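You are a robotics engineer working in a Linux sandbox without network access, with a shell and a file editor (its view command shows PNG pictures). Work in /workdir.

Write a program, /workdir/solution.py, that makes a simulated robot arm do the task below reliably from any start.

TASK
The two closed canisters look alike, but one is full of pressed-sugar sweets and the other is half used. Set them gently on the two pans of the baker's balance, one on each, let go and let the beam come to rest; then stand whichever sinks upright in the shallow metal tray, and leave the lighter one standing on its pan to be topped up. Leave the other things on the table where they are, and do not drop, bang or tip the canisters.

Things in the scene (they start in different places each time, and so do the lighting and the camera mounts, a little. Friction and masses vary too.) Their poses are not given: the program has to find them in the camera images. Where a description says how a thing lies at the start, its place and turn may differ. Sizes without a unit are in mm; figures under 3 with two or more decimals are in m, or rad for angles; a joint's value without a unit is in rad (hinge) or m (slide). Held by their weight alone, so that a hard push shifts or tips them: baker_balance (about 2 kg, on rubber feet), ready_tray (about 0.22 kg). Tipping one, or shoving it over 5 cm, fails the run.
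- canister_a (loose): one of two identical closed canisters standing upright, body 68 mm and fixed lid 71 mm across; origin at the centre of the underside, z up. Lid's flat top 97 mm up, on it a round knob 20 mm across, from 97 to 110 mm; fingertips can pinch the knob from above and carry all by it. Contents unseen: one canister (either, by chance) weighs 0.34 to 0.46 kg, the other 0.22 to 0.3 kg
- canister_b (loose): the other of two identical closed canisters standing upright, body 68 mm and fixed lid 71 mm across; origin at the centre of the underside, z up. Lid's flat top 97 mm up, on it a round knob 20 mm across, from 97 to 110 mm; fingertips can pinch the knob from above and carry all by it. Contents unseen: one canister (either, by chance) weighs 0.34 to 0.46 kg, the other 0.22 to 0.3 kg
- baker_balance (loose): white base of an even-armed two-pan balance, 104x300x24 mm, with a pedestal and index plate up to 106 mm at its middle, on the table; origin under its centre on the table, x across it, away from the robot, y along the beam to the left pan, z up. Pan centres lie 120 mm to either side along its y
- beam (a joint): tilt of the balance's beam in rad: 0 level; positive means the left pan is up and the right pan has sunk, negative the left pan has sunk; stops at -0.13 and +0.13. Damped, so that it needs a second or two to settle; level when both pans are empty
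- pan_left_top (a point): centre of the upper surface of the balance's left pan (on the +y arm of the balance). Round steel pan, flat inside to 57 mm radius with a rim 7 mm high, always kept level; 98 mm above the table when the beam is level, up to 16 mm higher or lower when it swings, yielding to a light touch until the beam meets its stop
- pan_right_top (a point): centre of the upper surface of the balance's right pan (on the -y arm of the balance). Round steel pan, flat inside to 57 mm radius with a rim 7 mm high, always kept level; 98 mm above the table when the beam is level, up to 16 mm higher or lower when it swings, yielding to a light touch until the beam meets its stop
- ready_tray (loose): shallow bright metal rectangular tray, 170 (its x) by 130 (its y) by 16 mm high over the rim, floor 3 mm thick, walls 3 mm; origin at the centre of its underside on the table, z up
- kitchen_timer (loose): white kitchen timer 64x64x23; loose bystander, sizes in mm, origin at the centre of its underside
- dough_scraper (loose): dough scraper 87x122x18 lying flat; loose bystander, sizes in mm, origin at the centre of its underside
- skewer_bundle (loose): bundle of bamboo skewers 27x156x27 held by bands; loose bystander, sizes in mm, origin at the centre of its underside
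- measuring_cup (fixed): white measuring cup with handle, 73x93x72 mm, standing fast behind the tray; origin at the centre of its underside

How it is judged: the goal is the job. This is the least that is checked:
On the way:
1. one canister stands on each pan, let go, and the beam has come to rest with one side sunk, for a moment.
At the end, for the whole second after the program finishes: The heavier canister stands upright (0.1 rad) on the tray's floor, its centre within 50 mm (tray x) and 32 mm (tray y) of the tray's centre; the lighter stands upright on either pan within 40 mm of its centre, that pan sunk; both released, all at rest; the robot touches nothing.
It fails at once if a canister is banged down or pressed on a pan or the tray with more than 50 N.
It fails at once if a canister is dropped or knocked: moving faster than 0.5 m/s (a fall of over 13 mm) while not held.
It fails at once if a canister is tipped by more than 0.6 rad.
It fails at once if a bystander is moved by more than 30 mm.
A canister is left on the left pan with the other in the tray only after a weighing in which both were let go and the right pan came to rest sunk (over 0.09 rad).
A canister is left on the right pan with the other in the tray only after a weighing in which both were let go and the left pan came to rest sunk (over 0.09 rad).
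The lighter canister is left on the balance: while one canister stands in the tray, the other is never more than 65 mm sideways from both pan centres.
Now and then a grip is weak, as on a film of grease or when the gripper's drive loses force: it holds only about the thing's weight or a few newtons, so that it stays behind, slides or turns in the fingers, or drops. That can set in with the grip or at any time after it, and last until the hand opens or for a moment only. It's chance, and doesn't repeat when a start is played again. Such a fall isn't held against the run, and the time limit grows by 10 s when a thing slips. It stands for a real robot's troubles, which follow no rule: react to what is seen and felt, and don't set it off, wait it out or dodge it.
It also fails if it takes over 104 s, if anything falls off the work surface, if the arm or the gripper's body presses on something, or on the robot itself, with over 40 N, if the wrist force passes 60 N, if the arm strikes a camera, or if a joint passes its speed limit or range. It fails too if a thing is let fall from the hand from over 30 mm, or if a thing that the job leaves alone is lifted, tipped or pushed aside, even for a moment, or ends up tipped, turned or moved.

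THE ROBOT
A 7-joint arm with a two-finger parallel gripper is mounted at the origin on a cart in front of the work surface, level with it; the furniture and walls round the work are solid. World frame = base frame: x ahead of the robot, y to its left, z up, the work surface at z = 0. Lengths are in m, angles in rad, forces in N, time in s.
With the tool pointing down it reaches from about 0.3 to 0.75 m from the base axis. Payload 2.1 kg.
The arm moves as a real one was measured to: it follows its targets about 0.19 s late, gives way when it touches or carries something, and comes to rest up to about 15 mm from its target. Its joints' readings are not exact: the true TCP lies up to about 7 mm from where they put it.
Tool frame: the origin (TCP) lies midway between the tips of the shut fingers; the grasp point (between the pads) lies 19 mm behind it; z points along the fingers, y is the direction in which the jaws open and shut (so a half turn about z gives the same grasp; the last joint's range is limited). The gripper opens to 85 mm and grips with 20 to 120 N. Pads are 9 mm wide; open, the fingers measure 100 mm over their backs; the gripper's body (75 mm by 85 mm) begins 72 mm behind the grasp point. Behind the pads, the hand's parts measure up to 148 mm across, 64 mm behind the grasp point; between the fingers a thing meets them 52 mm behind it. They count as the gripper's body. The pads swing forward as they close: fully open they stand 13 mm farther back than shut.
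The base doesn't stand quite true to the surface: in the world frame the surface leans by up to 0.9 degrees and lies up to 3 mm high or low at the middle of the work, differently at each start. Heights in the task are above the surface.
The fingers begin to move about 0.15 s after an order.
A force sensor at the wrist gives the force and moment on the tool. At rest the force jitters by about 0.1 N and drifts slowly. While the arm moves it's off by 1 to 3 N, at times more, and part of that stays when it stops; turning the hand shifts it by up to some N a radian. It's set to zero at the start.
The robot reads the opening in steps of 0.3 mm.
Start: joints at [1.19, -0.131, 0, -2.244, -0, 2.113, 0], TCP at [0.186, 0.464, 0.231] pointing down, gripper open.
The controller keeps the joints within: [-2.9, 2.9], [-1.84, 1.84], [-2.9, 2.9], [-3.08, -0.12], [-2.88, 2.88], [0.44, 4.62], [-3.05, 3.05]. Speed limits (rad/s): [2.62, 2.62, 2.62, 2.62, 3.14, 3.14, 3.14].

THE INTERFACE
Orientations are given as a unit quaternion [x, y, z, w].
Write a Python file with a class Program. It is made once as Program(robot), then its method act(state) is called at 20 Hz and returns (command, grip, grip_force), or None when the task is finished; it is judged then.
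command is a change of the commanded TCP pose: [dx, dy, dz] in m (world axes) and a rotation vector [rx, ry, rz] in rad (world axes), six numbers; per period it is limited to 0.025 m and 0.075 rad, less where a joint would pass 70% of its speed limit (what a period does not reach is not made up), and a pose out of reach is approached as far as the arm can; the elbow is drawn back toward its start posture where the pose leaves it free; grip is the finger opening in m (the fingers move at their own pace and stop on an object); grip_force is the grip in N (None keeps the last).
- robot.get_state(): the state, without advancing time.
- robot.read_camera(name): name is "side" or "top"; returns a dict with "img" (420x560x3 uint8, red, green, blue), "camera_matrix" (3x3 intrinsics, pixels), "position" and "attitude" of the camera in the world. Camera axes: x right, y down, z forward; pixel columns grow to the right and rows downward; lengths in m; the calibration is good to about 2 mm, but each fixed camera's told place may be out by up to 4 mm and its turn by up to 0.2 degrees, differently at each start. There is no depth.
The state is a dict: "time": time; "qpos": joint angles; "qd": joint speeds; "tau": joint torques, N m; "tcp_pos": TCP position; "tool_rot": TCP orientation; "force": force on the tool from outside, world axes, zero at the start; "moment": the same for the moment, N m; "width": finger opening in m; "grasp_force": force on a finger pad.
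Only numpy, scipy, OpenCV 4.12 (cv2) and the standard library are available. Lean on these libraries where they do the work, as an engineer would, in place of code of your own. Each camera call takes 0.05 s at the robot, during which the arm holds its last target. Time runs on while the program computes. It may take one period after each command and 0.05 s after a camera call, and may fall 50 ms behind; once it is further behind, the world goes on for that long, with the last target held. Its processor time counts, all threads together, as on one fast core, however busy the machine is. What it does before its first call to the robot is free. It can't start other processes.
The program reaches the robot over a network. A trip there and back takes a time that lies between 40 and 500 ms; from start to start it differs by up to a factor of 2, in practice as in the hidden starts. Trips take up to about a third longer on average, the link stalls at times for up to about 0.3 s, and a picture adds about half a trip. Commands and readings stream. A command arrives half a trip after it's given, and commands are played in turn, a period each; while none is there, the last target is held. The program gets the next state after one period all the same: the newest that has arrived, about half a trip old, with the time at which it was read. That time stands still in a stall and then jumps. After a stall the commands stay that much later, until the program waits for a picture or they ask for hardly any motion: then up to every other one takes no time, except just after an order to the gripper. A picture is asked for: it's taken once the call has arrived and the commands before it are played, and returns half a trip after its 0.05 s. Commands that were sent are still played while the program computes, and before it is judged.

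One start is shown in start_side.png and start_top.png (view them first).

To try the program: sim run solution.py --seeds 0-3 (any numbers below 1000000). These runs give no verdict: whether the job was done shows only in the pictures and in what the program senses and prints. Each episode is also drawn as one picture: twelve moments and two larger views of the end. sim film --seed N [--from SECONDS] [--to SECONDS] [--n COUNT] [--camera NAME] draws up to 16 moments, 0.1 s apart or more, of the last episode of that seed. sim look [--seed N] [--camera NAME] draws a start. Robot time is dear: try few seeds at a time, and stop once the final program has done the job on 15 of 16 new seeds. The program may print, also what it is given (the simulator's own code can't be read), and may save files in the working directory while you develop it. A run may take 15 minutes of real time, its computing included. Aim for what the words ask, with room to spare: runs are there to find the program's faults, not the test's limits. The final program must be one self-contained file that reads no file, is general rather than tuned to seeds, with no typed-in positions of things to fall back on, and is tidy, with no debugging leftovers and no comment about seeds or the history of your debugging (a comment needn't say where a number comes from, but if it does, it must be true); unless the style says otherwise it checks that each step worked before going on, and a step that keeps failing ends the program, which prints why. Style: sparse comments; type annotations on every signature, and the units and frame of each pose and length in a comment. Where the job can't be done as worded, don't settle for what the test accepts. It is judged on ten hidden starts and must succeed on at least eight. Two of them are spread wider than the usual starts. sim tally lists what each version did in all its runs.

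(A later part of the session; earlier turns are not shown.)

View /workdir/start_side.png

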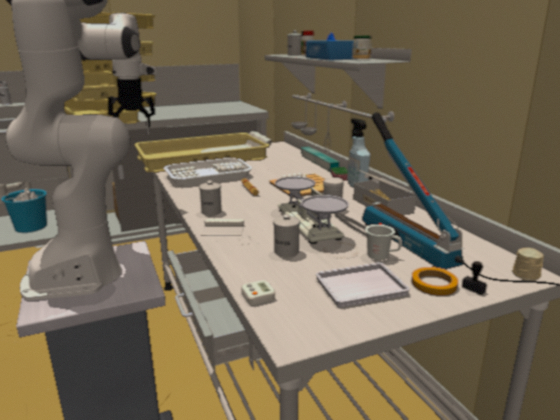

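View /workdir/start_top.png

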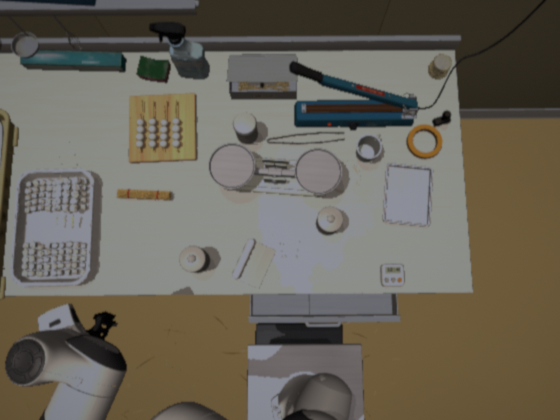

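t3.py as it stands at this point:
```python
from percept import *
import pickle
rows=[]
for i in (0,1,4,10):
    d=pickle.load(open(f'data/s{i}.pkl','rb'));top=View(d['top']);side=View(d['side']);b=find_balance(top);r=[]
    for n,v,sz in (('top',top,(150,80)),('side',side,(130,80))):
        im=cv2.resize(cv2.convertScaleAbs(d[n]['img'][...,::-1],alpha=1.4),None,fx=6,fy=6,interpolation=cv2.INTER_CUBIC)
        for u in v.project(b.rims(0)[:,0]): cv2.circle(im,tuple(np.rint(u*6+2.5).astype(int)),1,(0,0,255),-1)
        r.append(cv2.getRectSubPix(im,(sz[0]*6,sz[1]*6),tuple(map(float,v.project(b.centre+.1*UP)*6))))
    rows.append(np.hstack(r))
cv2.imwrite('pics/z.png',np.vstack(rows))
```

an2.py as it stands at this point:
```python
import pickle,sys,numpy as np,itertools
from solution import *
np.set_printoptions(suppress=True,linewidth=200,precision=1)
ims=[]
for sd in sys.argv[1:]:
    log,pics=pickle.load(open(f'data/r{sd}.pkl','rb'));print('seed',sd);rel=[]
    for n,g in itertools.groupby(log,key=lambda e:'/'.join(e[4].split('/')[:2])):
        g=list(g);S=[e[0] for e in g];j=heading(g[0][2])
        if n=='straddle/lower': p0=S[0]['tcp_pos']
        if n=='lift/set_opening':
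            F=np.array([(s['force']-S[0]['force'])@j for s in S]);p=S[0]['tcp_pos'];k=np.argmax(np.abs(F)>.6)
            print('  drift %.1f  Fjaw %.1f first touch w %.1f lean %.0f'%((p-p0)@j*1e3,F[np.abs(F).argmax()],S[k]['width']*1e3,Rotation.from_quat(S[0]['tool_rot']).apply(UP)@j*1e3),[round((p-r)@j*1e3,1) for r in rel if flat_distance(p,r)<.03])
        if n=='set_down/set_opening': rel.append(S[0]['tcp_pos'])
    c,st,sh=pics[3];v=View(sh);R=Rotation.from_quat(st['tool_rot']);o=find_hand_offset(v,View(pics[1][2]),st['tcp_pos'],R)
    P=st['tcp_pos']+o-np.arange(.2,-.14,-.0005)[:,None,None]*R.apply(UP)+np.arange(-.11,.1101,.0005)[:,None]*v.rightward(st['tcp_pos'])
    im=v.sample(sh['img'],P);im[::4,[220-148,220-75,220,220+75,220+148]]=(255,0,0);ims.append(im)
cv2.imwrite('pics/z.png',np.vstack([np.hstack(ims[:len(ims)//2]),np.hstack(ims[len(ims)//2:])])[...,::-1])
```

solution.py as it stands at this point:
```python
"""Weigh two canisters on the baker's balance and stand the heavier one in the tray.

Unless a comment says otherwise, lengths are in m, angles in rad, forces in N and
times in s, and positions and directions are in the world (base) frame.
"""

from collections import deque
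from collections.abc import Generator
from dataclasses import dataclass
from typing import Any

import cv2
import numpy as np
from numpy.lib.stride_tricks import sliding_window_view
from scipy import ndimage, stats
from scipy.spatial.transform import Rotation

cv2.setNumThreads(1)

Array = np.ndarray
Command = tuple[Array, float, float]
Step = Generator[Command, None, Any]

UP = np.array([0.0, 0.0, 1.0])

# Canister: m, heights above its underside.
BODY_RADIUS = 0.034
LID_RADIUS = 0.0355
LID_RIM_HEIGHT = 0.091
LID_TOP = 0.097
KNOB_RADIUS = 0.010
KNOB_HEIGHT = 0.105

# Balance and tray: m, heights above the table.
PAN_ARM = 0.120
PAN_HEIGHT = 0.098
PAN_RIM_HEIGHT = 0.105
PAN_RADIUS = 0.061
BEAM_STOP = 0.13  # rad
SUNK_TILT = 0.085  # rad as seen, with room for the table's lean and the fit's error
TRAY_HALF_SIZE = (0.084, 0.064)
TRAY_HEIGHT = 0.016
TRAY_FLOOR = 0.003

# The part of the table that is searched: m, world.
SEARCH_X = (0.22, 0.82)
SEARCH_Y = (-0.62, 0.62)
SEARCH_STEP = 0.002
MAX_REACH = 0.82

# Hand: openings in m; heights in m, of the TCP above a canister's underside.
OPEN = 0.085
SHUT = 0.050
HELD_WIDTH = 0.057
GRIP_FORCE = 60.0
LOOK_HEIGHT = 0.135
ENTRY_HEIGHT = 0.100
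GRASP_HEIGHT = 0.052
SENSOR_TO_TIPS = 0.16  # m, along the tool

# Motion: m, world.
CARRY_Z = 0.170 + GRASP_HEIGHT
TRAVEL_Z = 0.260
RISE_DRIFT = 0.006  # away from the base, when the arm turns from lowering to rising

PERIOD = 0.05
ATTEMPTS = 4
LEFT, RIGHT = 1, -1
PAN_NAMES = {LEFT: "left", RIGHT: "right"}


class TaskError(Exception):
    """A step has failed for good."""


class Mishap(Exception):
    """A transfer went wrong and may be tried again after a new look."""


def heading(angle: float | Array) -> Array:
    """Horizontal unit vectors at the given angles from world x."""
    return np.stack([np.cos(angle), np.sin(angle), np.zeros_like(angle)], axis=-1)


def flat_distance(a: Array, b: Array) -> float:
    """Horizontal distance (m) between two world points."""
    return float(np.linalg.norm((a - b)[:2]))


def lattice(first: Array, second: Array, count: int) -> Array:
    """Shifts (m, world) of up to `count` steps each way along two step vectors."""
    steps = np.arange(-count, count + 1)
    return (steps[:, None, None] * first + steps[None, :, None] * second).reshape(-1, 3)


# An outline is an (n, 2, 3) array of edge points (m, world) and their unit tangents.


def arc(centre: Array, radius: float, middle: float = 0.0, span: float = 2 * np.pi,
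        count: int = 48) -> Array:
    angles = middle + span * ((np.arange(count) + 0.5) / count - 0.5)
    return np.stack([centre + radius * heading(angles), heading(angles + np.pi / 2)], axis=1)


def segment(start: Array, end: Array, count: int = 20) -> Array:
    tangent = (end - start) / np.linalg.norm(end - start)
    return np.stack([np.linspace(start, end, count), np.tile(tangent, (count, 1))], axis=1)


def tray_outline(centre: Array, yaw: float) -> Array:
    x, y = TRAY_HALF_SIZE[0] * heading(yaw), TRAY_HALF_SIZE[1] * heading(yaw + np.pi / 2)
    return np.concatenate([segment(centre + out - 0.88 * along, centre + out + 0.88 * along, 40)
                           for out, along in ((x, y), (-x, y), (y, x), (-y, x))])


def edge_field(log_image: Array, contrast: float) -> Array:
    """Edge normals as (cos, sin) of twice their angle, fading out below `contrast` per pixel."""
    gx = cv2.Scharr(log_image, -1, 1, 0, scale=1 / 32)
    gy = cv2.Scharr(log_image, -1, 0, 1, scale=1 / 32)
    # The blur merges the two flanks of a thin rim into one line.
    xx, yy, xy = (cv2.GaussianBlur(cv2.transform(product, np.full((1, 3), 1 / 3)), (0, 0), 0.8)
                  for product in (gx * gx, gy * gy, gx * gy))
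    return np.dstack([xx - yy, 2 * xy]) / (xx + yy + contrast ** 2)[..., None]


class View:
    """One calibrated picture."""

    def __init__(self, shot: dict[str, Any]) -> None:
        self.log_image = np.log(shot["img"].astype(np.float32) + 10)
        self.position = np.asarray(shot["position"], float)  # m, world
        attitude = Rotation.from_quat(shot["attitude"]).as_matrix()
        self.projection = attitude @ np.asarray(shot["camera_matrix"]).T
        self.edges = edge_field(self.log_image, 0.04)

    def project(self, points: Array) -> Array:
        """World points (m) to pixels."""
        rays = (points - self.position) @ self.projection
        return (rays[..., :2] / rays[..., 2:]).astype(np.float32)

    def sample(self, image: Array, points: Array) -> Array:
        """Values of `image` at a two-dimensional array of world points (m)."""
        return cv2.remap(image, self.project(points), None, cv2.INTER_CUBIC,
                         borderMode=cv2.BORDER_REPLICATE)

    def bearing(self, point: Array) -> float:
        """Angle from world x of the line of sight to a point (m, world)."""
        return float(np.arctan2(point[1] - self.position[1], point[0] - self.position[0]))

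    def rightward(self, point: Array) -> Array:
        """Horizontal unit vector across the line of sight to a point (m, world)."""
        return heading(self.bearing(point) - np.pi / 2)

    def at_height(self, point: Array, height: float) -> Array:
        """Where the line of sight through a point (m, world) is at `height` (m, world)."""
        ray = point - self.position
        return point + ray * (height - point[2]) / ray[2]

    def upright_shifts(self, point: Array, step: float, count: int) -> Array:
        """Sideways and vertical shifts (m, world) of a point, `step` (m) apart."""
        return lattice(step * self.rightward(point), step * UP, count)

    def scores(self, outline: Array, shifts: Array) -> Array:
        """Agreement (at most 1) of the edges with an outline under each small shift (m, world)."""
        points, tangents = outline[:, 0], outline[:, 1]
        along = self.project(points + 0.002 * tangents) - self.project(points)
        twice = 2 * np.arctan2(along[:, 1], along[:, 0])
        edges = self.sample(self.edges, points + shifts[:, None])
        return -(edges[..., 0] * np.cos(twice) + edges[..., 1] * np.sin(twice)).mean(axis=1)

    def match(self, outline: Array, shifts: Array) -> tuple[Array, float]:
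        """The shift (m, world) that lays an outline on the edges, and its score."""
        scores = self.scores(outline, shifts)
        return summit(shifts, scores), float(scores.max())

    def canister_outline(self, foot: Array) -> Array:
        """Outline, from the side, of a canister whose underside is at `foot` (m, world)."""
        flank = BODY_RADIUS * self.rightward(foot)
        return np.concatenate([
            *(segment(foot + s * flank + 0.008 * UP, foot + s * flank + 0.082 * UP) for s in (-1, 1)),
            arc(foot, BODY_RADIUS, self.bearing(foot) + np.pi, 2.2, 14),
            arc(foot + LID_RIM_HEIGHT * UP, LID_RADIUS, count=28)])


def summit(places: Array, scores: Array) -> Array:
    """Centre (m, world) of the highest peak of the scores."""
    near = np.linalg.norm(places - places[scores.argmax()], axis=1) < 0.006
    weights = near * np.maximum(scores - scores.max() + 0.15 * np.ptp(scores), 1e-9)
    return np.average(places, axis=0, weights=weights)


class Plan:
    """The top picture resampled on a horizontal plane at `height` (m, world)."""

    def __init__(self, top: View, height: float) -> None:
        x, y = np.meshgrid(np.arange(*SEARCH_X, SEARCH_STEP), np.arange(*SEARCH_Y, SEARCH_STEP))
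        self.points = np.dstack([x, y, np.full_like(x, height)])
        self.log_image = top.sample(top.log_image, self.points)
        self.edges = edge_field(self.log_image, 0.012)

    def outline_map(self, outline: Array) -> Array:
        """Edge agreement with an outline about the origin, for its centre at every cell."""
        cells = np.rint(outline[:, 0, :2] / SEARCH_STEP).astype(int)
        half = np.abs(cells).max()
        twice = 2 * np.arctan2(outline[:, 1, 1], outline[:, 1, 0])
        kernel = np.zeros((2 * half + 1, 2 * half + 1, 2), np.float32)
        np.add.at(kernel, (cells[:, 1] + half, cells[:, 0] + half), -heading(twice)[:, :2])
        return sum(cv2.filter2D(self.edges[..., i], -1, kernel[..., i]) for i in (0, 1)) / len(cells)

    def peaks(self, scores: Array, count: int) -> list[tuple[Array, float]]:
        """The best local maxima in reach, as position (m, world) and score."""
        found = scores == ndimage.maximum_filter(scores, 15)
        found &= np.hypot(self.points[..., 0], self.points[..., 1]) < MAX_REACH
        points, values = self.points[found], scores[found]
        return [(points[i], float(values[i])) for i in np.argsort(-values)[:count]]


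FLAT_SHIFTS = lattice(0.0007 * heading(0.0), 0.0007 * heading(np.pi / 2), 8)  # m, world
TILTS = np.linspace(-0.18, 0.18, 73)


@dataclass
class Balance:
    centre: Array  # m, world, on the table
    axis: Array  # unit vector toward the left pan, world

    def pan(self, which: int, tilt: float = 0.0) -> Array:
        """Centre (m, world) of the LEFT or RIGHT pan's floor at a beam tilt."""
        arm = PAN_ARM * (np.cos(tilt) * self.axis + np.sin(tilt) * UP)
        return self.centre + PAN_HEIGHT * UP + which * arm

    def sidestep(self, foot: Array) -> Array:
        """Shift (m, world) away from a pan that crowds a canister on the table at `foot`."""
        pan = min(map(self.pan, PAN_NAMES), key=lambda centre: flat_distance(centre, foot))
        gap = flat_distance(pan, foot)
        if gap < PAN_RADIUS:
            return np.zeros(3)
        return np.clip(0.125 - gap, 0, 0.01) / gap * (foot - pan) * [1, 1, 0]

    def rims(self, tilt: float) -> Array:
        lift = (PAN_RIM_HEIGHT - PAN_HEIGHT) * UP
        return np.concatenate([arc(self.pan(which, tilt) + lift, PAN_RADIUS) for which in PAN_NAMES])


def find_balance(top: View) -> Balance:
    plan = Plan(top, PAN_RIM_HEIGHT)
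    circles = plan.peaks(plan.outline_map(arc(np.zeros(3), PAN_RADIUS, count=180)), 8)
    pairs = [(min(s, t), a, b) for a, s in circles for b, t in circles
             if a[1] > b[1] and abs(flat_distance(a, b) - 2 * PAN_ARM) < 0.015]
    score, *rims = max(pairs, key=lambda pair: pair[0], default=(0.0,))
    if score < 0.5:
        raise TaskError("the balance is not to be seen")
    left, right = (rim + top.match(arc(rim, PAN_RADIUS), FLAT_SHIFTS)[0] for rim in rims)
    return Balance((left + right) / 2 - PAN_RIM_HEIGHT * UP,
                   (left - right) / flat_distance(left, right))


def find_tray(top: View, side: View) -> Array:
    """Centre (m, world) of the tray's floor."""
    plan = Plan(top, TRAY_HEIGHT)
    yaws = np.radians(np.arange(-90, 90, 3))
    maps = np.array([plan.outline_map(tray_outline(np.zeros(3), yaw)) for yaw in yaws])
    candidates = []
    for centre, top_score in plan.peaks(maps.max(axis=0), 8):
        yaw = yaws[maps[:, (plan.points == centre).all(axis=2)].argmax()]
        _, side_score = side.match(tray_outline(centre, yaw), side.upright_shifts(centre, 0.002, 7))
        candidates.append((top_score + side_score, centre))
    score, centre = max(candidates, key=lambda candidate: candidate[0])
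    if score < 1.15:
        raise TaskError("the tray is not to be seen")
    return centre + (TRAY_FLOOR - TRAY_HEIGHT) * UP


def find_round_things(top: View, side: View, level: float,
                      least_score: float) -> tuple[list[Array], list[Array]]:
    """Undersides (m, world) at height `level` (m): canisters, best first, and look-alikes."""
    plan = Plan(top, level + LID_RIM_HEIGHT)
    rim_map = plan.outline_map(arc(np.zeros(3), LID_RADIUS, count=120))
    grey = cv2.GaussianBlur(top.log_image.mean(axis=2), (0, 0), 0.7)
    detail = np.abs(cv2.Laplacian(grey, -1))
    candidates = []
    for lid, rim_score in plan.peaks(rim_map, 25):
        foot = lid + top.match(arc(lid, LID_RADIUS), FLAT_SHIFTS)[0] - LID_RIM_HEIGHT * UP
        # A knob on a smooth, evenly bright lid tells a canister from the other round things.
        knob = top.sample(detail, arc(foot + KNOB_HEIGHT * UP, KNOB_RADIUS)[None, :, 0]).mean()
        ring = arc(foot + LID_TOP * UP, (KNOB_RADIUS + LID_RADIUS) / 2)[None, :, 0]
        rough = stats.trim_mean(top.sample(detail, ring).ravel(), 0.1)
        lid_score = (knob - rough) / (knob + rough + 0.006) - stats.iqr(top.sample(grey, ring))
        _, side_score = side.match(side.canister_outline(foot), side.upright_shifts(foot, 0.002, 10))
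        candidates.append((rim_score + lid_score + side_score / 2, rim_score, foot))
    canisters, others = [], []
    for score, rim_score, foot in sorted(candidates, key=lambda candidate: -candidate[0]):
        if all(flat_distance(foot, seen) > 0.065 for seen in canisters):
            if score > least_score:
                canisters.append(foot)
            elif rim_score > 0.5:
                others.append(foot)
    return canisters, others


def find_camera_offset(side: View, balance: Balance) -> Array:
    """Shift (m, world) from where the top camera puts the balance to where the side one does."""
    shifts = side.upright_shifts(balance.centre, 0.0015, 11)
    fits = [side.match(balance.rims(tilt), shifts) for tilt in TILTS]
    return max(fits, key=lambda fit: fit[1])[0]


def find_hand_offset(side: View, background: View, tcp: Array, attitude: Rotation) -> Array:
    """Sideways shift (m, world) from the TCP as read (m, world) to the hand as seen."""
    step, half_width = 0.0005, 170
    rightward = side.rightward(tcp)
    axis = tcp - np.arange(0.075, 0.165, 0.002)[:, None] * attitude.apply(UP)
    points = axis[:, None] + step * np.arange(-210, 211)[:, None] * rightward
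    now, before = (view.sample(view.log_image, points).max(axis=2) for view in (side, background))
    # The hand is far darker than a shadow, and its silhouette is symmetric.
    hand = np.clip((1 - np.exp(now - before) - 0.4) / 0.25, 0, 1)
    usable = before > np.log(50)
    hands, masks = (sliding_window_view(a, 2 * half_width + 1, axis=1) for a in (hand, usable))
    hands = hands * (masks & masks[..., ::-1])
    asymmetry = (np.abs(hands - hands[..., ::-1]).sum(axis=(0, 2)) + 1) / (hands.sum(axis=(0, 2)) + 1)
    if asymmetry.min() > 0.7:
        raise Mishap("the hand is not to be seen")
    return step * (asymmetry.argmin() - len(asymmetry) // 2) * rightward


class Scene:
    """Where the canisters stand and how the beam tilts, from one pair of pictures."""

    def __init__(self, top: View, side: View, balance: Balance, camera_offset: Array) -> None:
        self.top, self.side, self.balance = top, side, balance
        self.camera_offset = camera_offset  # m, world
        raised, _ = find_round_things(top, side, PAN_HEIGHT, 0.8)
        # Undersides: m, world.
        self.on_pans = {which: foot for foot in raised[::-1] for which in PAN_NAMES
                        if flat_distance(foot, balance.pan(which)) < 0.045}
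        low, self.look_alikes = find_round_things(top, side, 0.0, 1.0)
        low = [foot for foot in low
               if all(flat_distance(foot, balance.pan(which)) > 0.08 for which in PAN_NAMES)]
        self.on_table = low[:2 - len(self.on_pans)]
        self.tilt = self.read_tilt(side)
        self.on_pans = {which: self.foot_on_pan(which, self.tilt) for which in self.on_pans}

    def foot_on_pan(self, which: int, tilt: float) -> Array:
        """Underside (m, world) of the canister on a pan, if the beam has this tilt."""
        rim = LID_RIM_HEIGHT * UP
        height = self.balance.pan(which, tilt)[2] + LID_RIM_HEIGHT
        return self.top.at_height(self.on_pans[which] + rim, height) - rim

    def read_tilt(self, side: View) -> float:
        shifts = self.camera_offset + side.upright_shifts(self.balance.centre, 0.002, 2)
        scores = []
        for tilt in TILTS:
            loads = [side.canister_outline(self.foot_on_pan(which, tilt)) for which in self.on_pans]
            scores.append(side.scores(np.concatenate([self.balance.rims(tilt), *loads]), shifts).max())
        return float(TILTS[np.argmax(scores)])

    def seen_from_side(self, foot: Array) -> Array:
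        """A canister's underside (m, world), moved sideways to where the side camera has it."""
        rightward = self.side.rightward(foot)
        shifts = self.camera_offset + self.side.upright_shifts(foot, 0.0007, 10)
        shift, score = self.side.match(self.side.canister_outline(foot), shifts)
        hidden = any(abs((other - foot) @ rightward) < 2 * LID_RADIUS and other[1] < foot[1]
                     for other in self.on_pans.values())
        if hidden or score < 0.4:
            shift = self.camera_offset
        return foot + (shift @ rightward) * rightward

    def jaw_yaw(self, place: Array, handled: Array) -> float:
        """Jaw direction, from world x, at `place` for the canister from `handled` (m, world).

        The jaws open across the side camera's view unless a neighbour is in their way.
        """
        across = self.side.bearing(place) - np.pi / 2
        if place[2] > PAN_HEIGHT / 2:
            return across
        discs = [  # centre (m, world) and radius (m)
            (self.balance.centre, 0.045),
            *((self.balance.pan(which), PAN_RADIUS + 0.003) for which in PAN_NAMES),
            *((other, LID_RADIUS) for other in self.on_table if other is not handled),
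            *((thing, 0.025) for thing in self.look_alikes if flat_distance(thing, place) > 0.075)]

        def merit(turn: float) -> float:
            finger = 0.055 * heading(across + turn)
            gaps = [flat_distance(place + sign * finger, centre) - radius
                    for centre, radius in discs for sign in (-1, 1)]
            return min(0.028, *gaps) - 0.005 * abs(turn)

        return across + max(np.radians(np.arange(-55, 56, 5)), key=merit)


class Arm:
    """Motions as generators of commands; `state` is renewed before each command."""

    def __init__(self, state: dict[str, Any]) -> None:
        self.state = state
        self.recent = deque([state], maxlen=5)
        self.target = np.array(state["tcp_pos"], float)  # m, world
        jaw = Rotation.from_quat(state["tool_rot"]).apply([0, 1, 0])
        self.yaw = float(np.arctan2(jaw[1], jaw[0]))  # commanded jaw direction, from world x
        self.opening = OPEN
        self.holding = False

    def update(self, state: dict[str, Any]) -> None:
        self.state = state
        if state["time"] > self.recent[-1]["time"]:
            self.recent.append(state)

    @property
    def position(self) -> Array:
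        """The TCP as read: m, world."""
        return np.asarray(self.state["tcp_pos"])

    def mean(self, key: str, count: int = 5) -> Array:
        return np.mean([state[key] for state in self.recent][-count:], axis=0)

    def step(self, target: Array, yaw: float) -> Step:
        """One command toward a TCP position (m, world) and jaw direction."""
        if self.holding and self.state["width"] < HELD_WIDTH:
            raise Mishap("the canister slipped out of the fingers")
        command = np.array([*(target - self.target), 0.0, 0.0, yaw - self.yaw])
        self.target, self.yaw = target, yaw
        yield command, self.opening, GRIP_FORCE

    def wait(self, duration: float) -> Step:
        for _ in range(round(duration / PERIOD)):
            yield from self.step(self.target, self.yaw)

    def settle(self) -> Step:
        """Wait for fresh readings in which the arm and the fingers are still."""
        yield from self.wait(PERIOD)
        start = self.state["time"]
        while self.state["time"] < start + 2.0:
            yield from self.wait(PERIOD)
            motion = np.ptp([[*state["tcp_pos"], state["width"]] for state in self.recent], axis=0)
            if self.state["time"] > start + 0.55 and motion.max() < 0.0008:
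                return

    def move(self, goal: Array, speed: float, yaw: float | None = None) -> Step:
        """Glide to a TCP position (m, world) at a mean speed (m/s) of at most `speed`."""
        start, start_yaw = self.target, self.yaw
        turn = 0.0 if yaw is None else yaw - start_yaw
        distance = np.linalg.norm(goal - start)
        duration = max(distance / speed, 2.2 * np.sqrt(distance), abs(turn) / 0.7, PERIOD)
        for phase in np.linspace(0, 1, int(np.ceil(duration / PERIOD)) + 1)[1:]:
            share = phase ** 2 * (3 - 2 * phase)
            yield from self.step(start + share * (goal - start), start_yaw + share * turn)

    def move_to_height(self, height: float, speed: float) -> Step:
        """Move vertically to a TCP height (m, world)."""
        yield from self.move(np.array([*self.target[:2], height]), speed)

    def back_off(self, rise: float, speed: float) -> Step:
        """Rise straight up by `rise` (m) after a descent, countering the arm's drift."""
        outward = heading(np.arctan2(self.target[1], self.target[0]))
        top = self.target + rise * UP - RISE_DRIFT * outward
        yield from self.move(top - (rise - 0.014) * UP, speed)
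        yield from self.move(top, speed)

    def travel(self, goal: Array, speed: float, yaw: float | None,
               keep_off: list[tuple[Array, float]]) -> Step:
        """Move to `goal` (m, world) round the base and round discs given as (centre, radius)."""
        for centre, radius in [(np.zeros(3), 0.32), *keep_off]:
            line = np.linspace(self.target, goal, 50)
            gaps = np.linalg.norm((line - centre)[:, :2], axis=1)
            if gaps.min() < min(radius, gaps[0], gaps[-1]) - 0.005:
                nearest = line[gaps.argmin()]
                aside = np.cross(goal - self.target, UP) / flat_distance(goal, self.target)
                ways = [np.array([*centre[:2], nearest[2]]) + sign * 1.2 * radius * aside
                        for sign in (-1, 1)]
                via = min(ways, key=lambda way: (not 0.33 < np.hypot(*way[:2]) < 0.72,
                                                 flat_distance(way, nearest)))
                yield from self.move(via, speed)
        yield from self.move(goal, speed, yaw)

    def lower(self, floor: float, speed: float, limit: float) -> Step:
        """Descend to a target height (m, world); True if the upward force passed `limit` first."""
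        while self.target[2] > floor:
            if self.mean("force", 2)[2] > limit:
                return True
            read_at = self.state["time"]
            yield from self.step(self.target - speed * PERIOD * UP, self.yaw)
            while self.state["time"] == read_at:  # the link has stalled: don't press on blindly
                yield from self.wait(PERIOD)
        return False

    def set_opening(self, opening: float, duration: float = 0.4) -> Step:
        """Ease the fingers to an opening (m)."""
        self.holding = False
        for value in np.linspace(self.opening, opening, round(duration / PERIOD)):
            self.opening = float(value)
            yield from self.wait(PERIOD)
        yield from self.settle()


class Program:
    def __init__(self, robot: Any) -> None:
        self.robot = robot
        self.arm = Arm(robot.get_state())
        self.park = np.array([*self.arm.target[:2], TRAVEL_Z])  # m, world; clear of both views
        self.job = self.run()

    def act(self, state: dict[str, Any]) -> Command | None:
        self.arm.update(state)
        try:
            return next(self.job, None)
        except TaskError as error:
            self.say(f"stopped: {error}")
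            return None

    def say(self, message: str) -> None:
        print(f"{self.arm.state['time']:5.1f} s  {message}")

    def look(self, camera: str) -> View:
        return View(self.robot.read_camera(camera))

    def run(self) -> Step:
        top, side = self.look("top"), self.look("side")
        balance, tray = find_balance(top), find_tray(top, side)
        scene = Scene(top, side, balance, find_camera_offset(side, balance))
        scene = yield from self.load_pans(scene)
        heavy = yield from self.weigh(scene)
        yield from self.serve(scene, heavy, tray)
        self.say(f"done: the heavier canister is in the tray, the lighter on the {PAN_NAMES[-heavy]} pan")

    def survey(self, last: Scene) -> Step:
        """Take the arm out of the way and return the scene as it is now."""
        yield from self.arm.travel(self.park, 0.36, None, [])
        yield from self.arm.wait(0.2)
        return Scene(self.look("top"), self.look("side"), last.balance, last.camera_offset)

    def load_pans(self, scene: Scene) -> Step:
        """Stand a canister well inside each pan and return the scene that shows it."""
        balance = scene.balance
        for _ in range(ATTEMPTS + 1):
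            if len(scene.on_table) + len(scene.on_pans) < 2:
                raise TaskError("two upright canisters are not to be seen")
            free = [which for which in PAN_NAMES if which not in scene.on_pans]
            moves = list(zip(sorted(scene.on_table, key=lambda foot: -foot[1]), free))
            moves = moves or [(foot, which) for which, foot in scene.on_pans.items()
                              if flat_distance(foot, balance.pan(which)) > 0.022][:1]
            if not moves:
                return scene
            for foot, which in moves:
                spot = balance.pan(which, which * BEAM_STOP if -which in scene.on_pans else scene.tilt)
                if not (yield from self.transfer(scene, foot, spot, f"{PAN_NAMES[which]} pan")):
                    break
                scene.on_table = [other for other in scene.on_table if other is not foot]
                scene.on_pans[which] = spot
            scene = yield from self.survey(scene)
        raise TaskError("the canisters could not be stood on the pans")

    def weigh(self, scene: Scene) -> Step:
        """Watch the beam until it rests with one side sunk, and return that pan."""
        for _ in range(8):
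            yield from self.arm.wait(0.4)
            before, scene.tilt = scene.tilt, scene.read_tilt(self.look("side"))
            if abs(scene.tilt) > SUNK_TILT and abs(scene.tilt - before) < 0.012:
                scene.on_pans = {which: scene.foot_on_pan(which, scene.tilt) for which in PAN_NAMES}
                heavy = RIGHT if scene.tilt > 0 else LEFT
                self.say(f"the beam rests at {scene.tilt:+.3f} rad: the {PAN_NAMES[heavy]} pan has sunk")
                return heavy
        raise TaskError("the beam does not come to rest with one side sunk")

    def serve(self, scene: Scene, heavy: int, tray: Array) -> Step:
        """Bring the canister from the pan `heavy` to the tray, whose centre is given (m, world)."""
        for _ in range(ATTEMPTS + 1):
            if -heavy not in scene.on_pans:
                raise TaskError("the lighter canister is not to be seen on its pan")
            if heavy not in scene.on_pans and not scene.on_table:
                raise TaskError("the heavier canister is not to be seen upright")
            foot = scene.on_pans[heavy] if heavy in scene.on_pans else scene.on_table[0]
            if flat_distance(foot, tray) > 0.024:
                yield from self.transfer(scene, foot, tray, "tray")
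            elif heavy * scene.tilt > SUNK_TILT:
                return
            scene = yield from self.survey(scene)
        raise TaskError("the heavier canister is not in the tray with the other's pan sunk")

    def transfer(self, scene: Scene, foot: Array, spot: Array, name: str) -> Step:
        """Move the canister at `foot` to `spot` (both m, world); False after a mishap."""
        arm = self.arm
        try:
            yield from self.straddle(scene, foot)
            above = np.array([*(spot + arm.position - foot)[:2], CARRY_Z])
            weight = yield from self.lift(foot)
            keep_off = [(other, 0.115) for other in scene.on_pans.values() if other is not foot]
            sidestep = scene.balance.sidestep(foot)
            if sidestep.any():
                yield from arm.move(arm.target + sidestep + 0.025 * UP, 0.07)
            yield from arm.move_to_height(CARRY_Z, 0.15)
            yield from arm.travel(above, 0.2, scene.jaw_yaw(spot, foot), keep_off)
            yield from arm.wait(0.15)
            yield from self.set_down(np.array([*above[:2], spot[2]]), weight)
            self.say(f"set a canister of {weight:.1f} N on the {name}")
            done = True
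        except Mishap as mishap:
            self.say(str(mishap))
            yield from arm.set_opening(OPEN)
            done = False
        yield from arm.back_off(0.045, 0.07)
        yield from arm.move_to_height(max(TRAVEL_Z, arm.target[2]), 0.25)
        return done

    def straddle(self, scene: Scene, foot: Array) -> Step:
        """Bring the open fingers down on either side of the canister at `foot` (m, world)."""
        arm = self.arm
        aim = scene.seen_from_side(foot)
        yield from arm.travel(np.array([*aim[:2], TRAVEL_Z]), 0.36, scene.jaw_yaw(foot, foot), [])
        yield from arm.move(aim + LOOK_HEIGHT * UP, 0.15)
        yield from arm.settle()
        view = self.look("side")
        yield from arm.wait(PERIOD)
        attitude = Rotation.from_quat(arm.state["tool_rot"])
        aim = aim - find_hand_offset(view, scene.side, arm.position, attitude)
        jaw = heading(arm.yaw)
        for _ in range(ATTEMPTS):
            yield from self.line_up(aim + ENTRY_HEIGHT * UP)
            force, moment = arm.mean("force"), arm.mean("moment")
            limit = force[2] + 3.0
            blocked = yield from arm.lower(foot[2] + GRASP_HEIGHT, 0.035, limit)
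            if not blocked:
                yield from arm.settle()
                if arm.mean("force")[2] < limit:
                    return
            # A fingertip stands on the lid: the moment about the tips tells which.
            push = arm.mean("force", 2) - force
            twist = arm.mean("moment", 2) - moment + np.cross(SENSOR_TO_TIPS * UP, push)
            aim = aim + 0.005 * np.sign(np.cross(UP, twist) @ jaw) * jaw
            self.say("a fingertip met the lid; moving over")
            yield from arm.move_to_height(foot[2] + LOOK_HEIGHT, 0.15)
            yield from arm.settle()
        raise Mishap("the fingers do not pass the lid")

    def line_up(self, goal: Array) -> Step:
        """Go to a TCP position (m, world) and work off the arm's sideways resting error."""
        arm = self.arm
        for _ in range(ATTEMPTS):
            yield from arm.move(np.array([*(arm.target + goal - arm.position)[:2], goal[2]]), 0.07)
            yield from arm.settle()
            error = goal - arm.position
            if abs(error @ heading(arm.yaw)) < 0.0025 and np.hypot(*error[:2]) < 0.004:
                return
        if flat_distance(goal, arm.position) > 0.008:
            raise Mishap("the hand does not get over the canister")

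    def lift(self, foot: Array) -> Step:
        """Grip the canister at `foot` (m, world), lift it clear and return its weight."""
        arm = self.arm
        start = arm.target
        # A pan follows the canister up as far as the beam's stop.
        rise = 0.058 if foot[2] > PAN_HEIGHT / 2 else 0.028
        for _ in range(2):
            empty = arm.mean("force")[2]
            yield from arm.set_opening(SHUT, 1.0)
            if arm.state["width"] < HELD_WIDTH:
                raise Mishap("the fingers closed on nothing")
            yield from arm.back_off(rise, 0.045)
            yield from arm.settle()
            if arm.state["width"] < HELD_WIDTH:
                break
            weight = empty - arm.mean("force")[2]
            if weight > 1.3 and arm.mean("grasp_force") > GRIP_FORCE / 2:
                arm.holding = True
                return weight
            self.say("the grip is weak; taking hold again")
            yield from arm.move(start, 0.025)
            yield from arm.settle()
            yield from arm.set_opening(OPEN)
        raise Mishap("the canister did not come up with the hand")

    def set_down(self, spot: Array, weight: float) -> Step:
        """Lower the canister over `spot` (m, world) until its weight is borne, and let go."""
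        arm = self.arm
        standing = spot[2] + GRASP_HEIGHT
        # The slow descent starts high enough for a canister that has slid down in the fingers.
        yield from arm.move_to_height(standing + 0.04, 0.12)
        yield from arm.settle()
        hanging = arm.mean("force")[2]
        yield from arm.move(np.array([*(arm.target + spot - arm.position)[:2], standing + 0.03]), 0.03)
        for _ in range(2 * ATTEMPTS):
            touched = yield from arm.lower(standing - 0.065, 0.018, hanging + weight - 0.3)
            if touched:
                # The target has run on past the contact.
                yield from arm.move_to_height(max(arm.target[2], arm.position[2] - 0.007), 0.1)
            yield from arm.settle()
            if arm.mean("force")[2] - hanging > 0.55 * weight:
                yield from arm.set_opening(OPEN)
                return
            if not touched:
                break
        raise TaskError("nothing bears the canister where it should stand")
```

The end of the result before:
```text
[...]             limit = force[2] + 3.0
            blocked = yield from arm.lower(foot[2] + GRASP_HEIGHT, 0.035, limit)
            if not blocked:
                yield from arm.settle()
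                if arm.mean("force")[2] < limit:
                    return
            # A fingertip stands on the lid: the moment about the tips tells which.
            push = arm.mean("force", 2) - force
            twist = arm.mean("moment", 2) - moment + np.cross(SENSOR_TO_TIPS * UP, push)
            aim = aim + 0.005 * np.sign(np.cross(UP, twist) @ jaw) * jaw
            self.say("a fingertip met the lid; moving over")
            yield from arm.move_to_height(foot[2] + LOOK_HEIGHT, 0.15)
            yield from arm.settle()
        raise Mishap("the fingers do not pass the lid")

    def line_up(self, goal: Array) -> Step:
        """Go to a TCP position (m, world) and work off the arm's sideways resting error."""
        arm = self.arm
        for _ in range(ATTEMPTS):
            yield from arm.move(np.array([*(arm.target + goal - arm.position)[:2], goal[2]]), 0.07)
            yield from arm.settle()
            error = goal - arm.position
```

```bash
cd /workdir; python3 - <<'E'
s=open('solution.py').read()
def r(a,b):
    global s
    assert a in s,a
    s=s.replace(a,b)
a=s.index("        for _ in range(2):\n            empty");b=s.index("    def set_down")
s=s[:a]+'''        for _ in range(ATTEMPTS):
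            empty = arm.mean("force")[2]
            yield from arm.set_opening(SHUT, 1.0)
            if arm.grip_is_firm():
                yield from arm.back_off(rise, 0.045)
                yield from arm.settle()
                weight = empty - arm.mean("force")[2]
                if weight > 1.3 and arm.grip_is_firm():
                    arm.holding = True
                    return weight
            if arm.state["width"] < HELD_WIDTH:
                break
            self.say("the grip is weak; taking hold again")
            if arm.target[2] > start[2] + rise / 2:
                yield from arm.move(start, 0.025)
                yield from arm.settle()
            yield from arm.set_opening(OPEN)
        raise Mishap("the canister did not come up with the hand")

'''+s[b:]
r('''    def step(self''','''    def grip_is_firm(self) -> bool:
        return self.state["width"] > HELD_WIDTH and self.state["grasp_force"] > GRIP_FORCE / 2

    def step(self''')
r('''            limit = force[2] + 3.0
            blocked = yield from arm.lower(foot[2] + GRASP_HEIGHT, 0.035, limit)''','''            blocked = yield from arm.lower(foot[2] + GRASP_HEIGHT, 0.035, force[2] + 3.0)''')
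r('''[2] < limit:
                    return''','''[2] < force[2] + 1.7:
                    return''')
r("while self.state[\"time\"] == read_at:  # the link has stalled: don't press on blindly","while self.state[\"time\"] == read_at:  # hold while the link stalls")
open('solution.py','w').write(s)
E
sim run solution.py --seeds 100-107 | tee f1.log
```

```text
seed 100: ran (66.83 s, 1.82 s of it while the program computed)
  peaks (forces smoothed over 0.04 s; joint_speed as a share of its limit): {'wrist_N': 8.1, 'joint_speed': 0.38}
  printed:
     19.5 s  set a canister of 4.5 N on the left pan
     37.1 s  set a canister of 2.8 N on the right pan
     41.6 s  the beam rests at -0.130 rad: the left pan has sunk
     60.5 s  set a canister of 4.2 N on the tray
     64.7 s  done: the heavier canister is in the tray, the lighter on the right pan
seed 101: ran (66.17 s, 1.78 s of it while the program computed)
  peaks (forces smoothed over 0.04 s; joint_speed as a share of its limit): {'wrist_N': 7.41, 'joint_speed': 0.34}
  printed:
     18.5 s  set a canister of 3.0 N on the left pan
     37.7 s  set a canister of 4.2 N on the right pan
     42.4 s  the beam rests at +0.125 rad: the right pan has sunk
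     60.2 s  set a canister of 4.4 N on the tray
     64.2 s  done: the heavier canister is in the tray, the lighter on the left pan
seed 102: ran (64.93 s, 1.77 s of it while the program computed)
  peaks (forces smoothed over 0.04 s; joint_speed as a share of its limit): {'wrist_N': 8.01, 'joint_speed': 0.34}
  printed:
     18.4 s  set a canister of 3.9 N on the left pan
     36.0 s  set a canister of 2.7 N on the right pan
     40.4 s  the beam rests at -0.125 rad: the left pan has sunk
     58.9 s  set a canister of 4.3 N on the tray
     62.9 s  done: the heavier canister is in the tray, the lighter on the right pan
seed 103: ran (69.11 s, 1.73 s of it while the program computed)
  peaks (forces smoothed over 0.04 s; joint_speed as a share of its limit): {'wrist_N': 7.6, 'joint_speed': 0.37}
  printed:
     20.6 s  set a canister of 3.5 N on the left pan
     38.6 s  set a canister of 2.6 N on the right pan
     43.1 s  the beam rests at -0.135 rad: the left pan has sunk
     62.7 s  set a canister of 3.5 N on the tray
     67.0 s  done: the heavier canister is in the tray, the lighter on the right pan
seed 104: ran (66.58 s, 1.72 s of it while the program computed)
  peaks (forces smoothed over 0.04 s; joint_speed as a share of its limit): {'wrist_N': 8.06, 'joint_speed': 0.36}
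  printed:
     19.0 s  set a canister of 4.2 N on the left pan
     37.3 s  set a canister of 2.6 N on the right pan
     41.9 s  the beam rests at -0.130 rad: the left pan has sunk
     60.6 s  set a canister of 4.4 N on the tray
     64.6 s  done: the heavier canister is in the tray, the lighter on the right pan
seed 105: ran (68.44 s, 1.78 s of it while the program computed)
  peaks (forces smoothed over 0.04 s; joint_speed as a share of its limit): {'wrist_N': 6.44, 'joint_speed': 0.35}
  printed:
     19.2 s  set a canister of 2.5 N on the left pan
     39.3 s  set a canister of 3.9 N on the right pan
     43.8 s  the beam rests at +0.140 rad: the right pan has sunk
     62.4 s  set a canister of 4.0 N on the tray
     66.3 s  done: the heavier canister is in the tray, the lighter on the left pan
seed 106: ran (67.72 s, 1.77 s of it while the program computed)
  peaks (forces smoothed over 0.04 s; joint_speed as a share of its limit): {'wrist_N': 7.78, 'joint_speed': 0.39}
  printed:
     20.2 s  set a canister of 3.8 N on the left pan
     37.6 s  set a canister of 2.4 N on the right pan
     42.0 s  the beam rests at -0.120 rad: the left pan has sunk
     61.4 s  set a canister of 3.6 N on the tray
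     65.7 s  done: the heavier canister is in the tray, the lighter on the right pan
seed 107: ran (72.76 s, 1.79 s of it while the program computed)
  peaks (forces smoothed over 0.04 s; joint_speed as a share of its limit): {'wrist_N': 7.01, 'joint_speed': 0.32}
  printed:
     20.2 s  set a canister of 2.6 N on the left pan
     41.0 s  set a canister of 4.1 N on the right pan
     45.8 s  the beam rests at +0.130 rad: the right pan has sunk
     65.7 s  set a canister of 4.0 N on the tray
     70.5 s  done: the heavier canister is in the tray, the lighter on the left pan
seed 100 drawn, picture: /workdir/pics/film_65_100.png
seed 101 drawn, picture: /workdir/pics/film_65_101.png
seed 102 drawn, picture: /workdir/pics/film_65_102.png
seed 103 drawn, picture: /workdir/pics/film_65_103.png
seed 104 drawn, picture: /workdir/pics/film_65_104.png
seed 105 drawn, picture: /workdir/pics/film_65_105.png
seed 106 drawn, picture: /workdir/pics/film_65_106.png
seed 107 drawn, picture: /workdir/pics/film_65_107.png
8 run
```

```bash
cd /workdir; sim run solution.py --seeds 108-115 | tee f2.log | grep -v drawn; cat > ends.py <<'E'
import cv2,glob,numpy as np
I=[]
for s in range(100,116):
    m=cv2.imread(sorted(glob.glob(f'pics/film_*_{s}.png'))[-1]);im=np.hstack([m[770:1010,100:510],m[820:1060,830:1070]]).copy();cv2.putText(im,str(s),(4,230),0,.7,(0,0,255),2);I.append(im)
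I+=[I[0]*0]*2
cv2.imwrite('pics/z.png',np.vstack([np.hstack(I[i:i+3]) for i in range(0,18,3)]))
E
python3 ends.py; sim tally
```

View /workdir/pics/z.png

```text
seed 108: ran (67.18 s, 1.72 s of it while the program computed)
  peaks (forces smoothed over 0.04 s; joint_speed as a share of its limit): {'wrist_N': 6.65, 'joint_speed': 0.31}
  printed:
     18.9 s  set a canister of 3.9 N on the left pan
     36.7 s  set a canister of 2.7 N on the right pan
     40.9 s  the beam rests at -0.120 rad: the left pan has sunk
     60.3 s  set a canister of 3.9 N on the tray
     65.2 s  done: the heavier canister is in the tray, the lighter on the right pan
seed 109: ran (68.16 s, 1.8 s of it while the program computed)
  peaks (forces smoothed over 0.04 s; joint_speed as a share of its limit): {'wrist_N': 7.33, 'joint_speed': 0.4}
  printed:
     19.4 s  set a canister of 2.5 N on the left pan
     39.5 s  set a canister of 4.3 N on the right pan
     43.9 s  the beam rests at +0.110 rad: the right pan has sunk
     61.7 s  set a canister of 4.3 N on the tray
     66.2 s  done: the heavier canister is in the tray, the lighter on the left pan
seed 110: ran (69.59 s, 1.78 s of it while the program computed)
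  peaks (forces smoothed over 0.04 s; joint_speed as a share of its limit): {'wrist_N': 8.42, 'joint_speed': 0.38}
  printed:
     19.9 s  set a canister of 2.8 N on the left pan
     39.4 s  set a canister of 3.8 N on the right pan
     44.0 s  the beam rests at +0.120 rad: the right pan has sunk
     62.7 s  set a canister of 4.0 N on the tray
     67.5 s  done: the heavier canister is in the tray, the lighter on the left pan
seed 111: stopped at 71.92 s: the force at the wrist passed 60 N (71.92 s, 1.58 s of it while the program computed)
  peaks (forces smoothed over 0.04 s; joint_speed as a share of its limit): {'wrist_N': 61.48, 'joint_speed': 0.44}
  printed:
     22.0 s  set a canister of 4.2 N on the left pan
     30.0 s  a fingertip met the lid; moving over
     35.4 s  a fingertip met the lid; moving over
     40.9 s  a fingertip met the lid; moving over
     48.7 s  the canister did not come up with the hand
     61.3 s  a fingertip met the lid; moving over
seed 112: ran (66.96 s, 1.72 s of it while the program computed)
  peaks (forces smoothed over 0.04 s; joint_speed as a share of its limit): {'wrist_N': 8.61, 'joint_speed': 0.42}
  printed:
     19.5 s  set a canister of 2.1 N on the left pan
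     38.6 s  set a canister of 3.8 N on the right pan
     43.0 s  the beam rests at +0.130 rad: the right pan has sunk
     60.6 s  set a canister of 3.7 N on the tray
     65.0 s  done: the heavier canister is in the tray, the lighter on the left pan
seed 113: ran (65.97 s, 1.63 s of it while the program computed)
  peaks (forces smoothed over 0.04 s; joint_speed as a share of its limit): {'wrist_N': 7.11, 'joint_speed': 0.34}
  printed:
     19.3 s  set a canister of 3.8 N on the left pan
     37.6 s  set a canister of 2.3 N on the right pan
     41.9 s  the beam rests at -0.115 rad: the left pan has sunk
     60.2 s  set a canister of 3.5 N on the tray
     64.0 s  done: the heavier canister is in the tray, the lighter on the right pan
seed 114: ran (67.45 s, 1.68 s of it while the program computed)
  peaks (forces smoothed over 0.04 s; joint_speed as a share of its limit): {'wrist_N': 8.06, 'joint_speed': 0.37}
  printed:
     19.5 s  set a canister of 2.5 N on the left pan
     38.9 s  set a canister of 3.8 N on the right pan
     43.5 s  the beam rests at +0.120 rad: the right pan has sunk
     61.3 s  set a canister of 4.0 N on the tray
     65.5 s  done: the heavier canister is in the tray, the lighter on the left pan
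seed 115: ran (68.63 s, 1.75 s of it while the program computed)
  peaks (forces smoothed over 0.04 s; joint_speed as a share of its limit): {'wrist_N': 7.88, 'joint_speed': 0.38}
  printed:
     19.7 s  set a canister of 2.4 N on the left pan
     39.3 s  set a canister of 4.5 N on the right pan
     44.2 s  the beam rests at +0.120 rad: the right pan has sunk
     62.2 s  set a canister of 4.2 N on the tray
     66.5 s  done: the heavier canister is in the tray, the lighter on the left pan
8 run
version 1, capture.py: 42 runs, on seeds 0-11,20-49; peak wrist force 0 N, highest fall 0 mm, largest shift of a thing to be left alone 0 mm
version 2, probe.py: 1 runs, on seeds 6; peak wrist force 13 N, highest fall 0 mm, largest shift of a thing to be left alone 3 mm
version 3, dbg.py: 2 runs, on seeds 0-1; peak wrist force 13 N, highest fall 2 mm, largest shift of a thing to be left alone 588 mm
version 4, dbg.py: 8 runs, on seeds 2-5,8-11; peak wrist force 12 N, highest fall 2 mm, largest shift of a thing to be left alone 748 mm
version 5, dbg.py: 2 runs, on seeds 23,25; peak wrist force 7 N, highest fall 2 mm, largest shift of a thing to be left alone 505 mm
version 6, dbg.py: 2 runs, on seeds 20,39; peak wrist force 9 N, highest fall 2 mm, largest shift of a thing to be left alone 590 mm
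version 7, solution.py as it stands: 16 runs, on seeds 100-115; peak wrist force 62 N, highest fall 2 mm, largest shift of a thing to be left alone 784 mm
```

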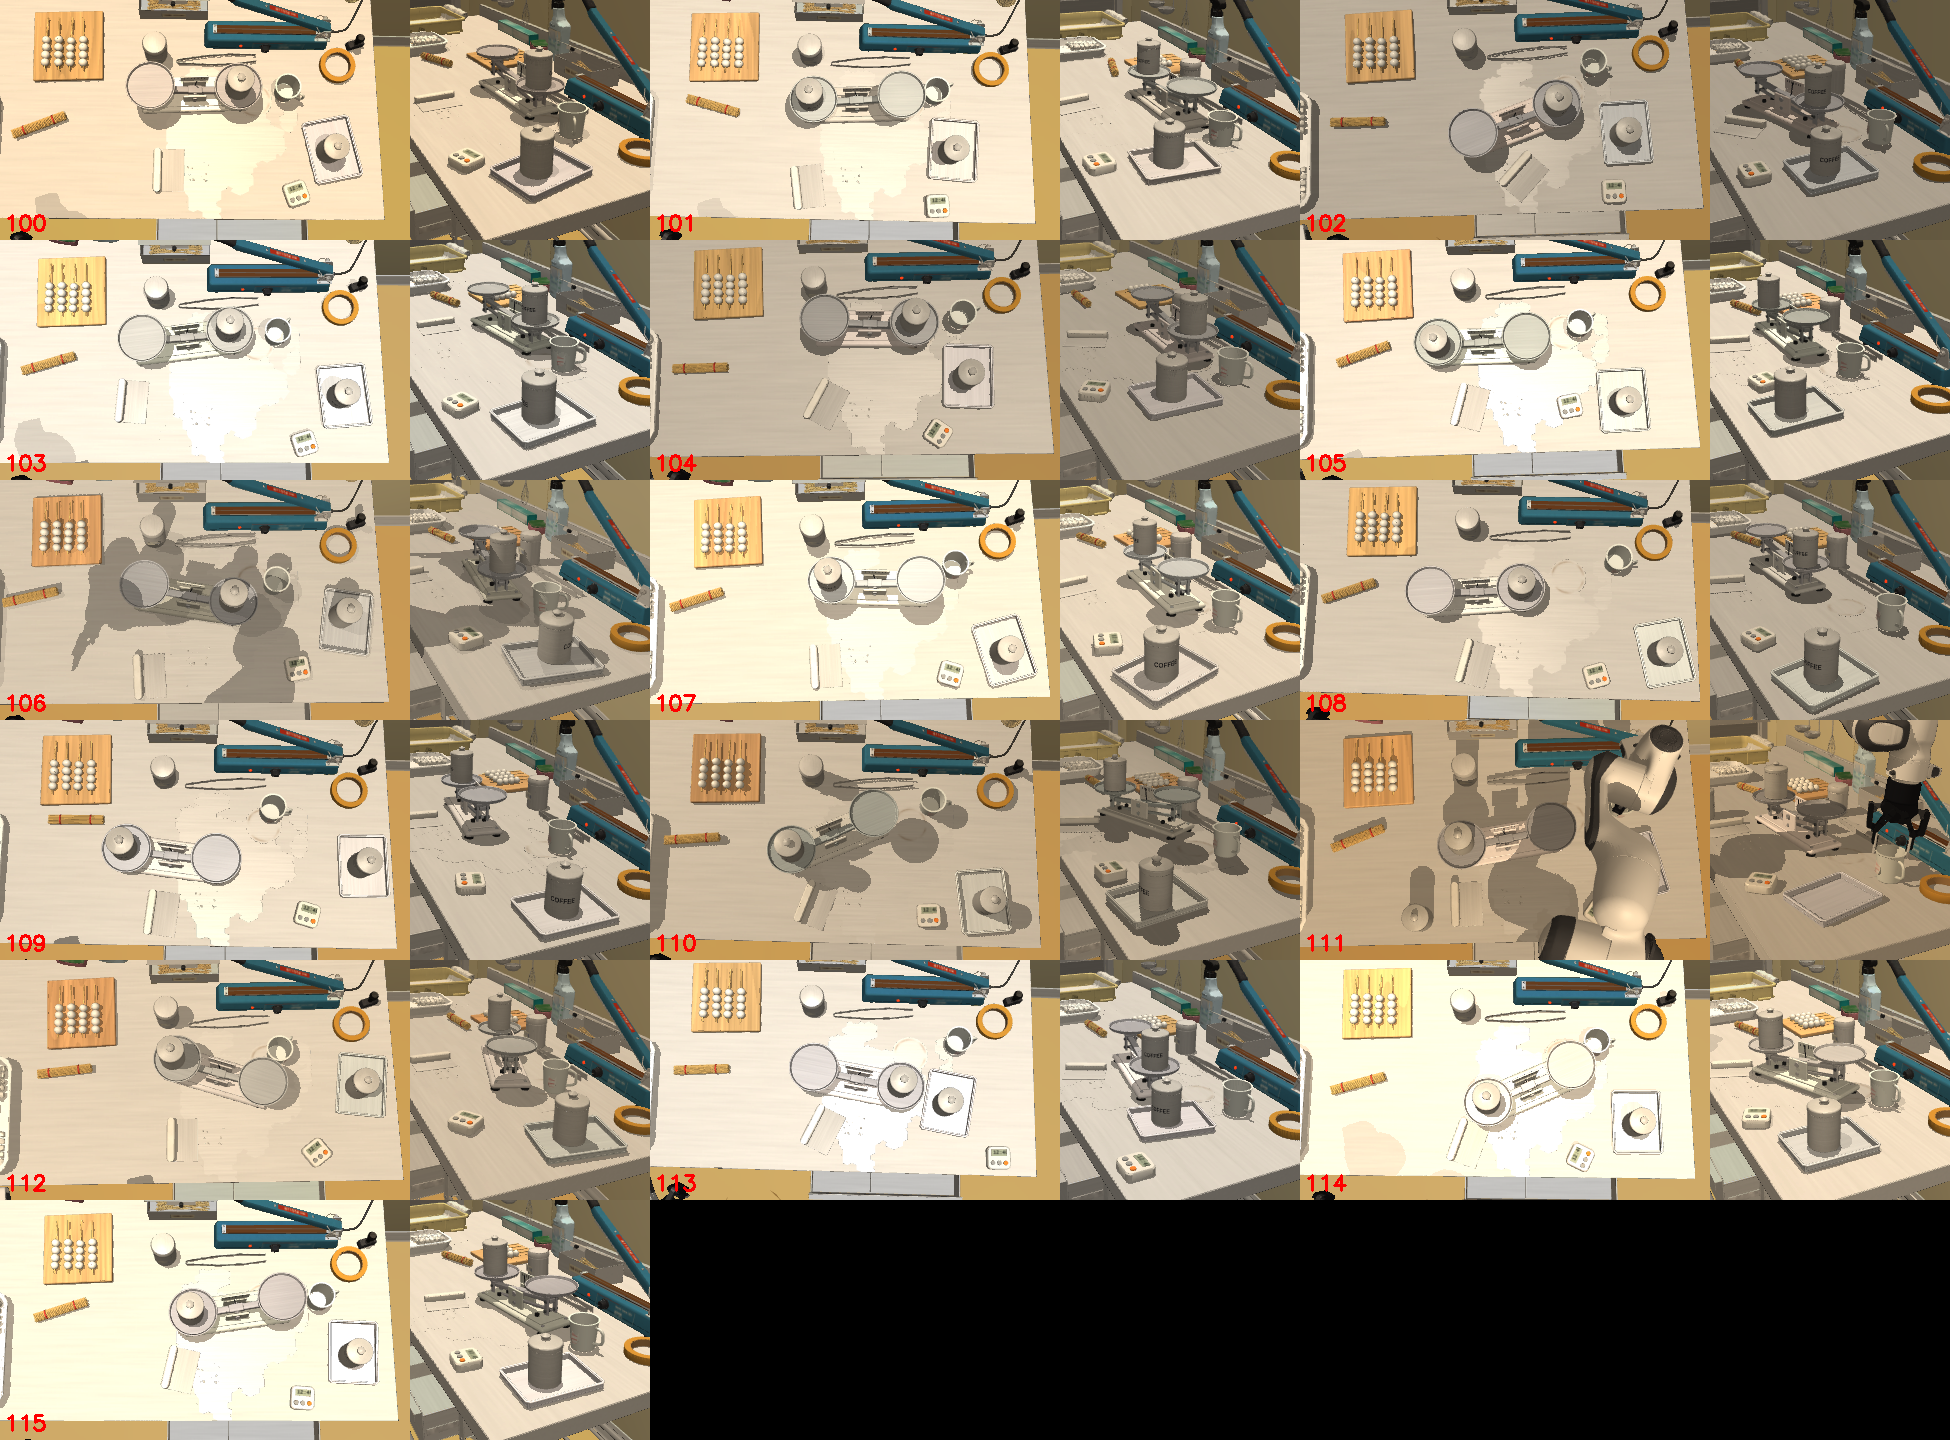

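```bash
cd /workdir; f=$(sim film --seed 111 --from 28 --to 71.9 --n 12 --camera side | grep -o '/workdir[^ ]*png'); cp $f pics/z.png
python3 - <<'E'
import pickle,ast
from solution import *
for grp in ((0,1),(2,3,4,5,8,9,10,11),(23,25),(20,39)):
    out=[];chg=[]
    for sd in grp:
        log,p=pickle.load(open(f'data/r{sd}.pkl','rb'));T=[i for i,q in enumerate(p) if q[0]=='top'];top,side=View(p[0][2]),View(p[1][2]);b=find_balance(top);co=find_camera_offset(side,b)
        a=Scene(top,side,b,co);z=Scene(View(p[T[-1]][2]),View(p[T[-1]+1][2]),b,co)
        heavy=sorted(a.on_table,key=lambda f:-f[1])[0 if RIGHT in z.on_pans else 1];out.append(round(flat_distance(heavy,z.on_table[0])*1e3))
    print(grp,'largest start-to-tray distance of the heavier canister',max(out))
t=ast.parse(open('solution.py').read())
print('unannotated:',[n.name for n in ast.walk(t) if isinstance(n,ast.FunctionDef) and (n.returns is None or any(a.annotation is None and a.arg!='self' for a in n.args.args))])
E
grep -nE 'DBG|seed|pickle|open\(' solution.py; wc -l solution.py
```

View /workdir/pics/z.png

```text
(0, 1) largest start-to-tray distance of the heavier canister 591
(2, 3, 4, 5, 8, 9, 10, 11) largest start-to-tray distance of the heavier canister 752
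(23, 25) largest start-to-tray distance of the heavier canister 507
(20, 39) largest start-to-tray distance of the heavier canister 590
unannotated: []
693 solution.py
```

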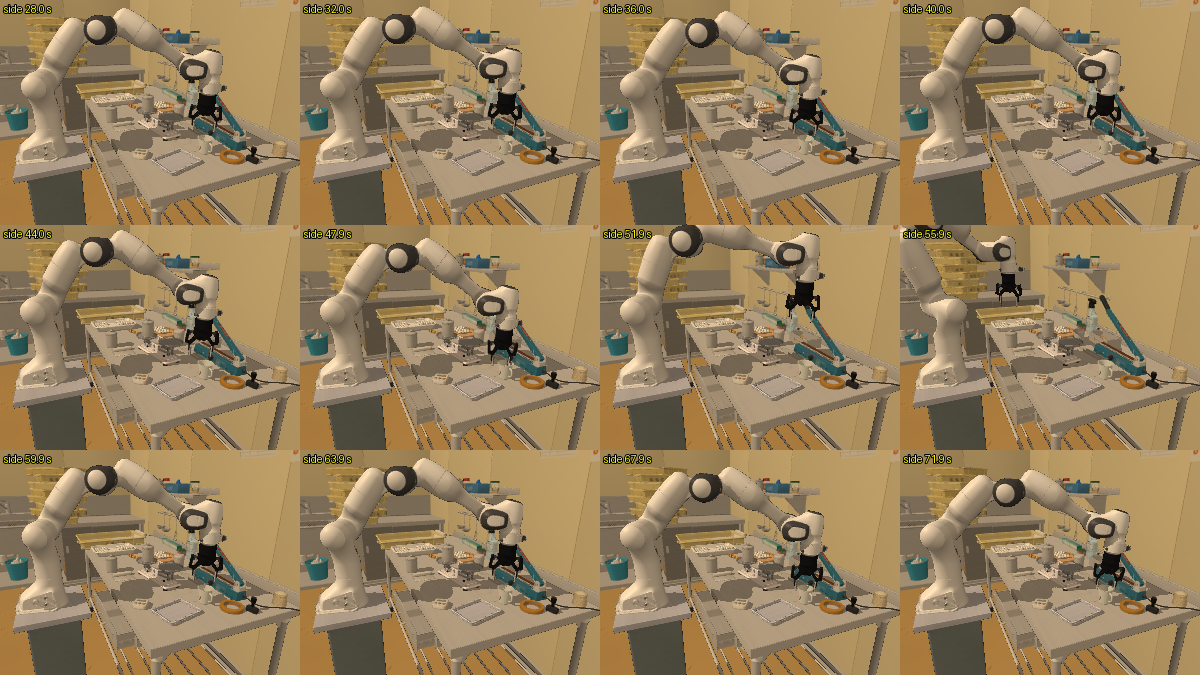

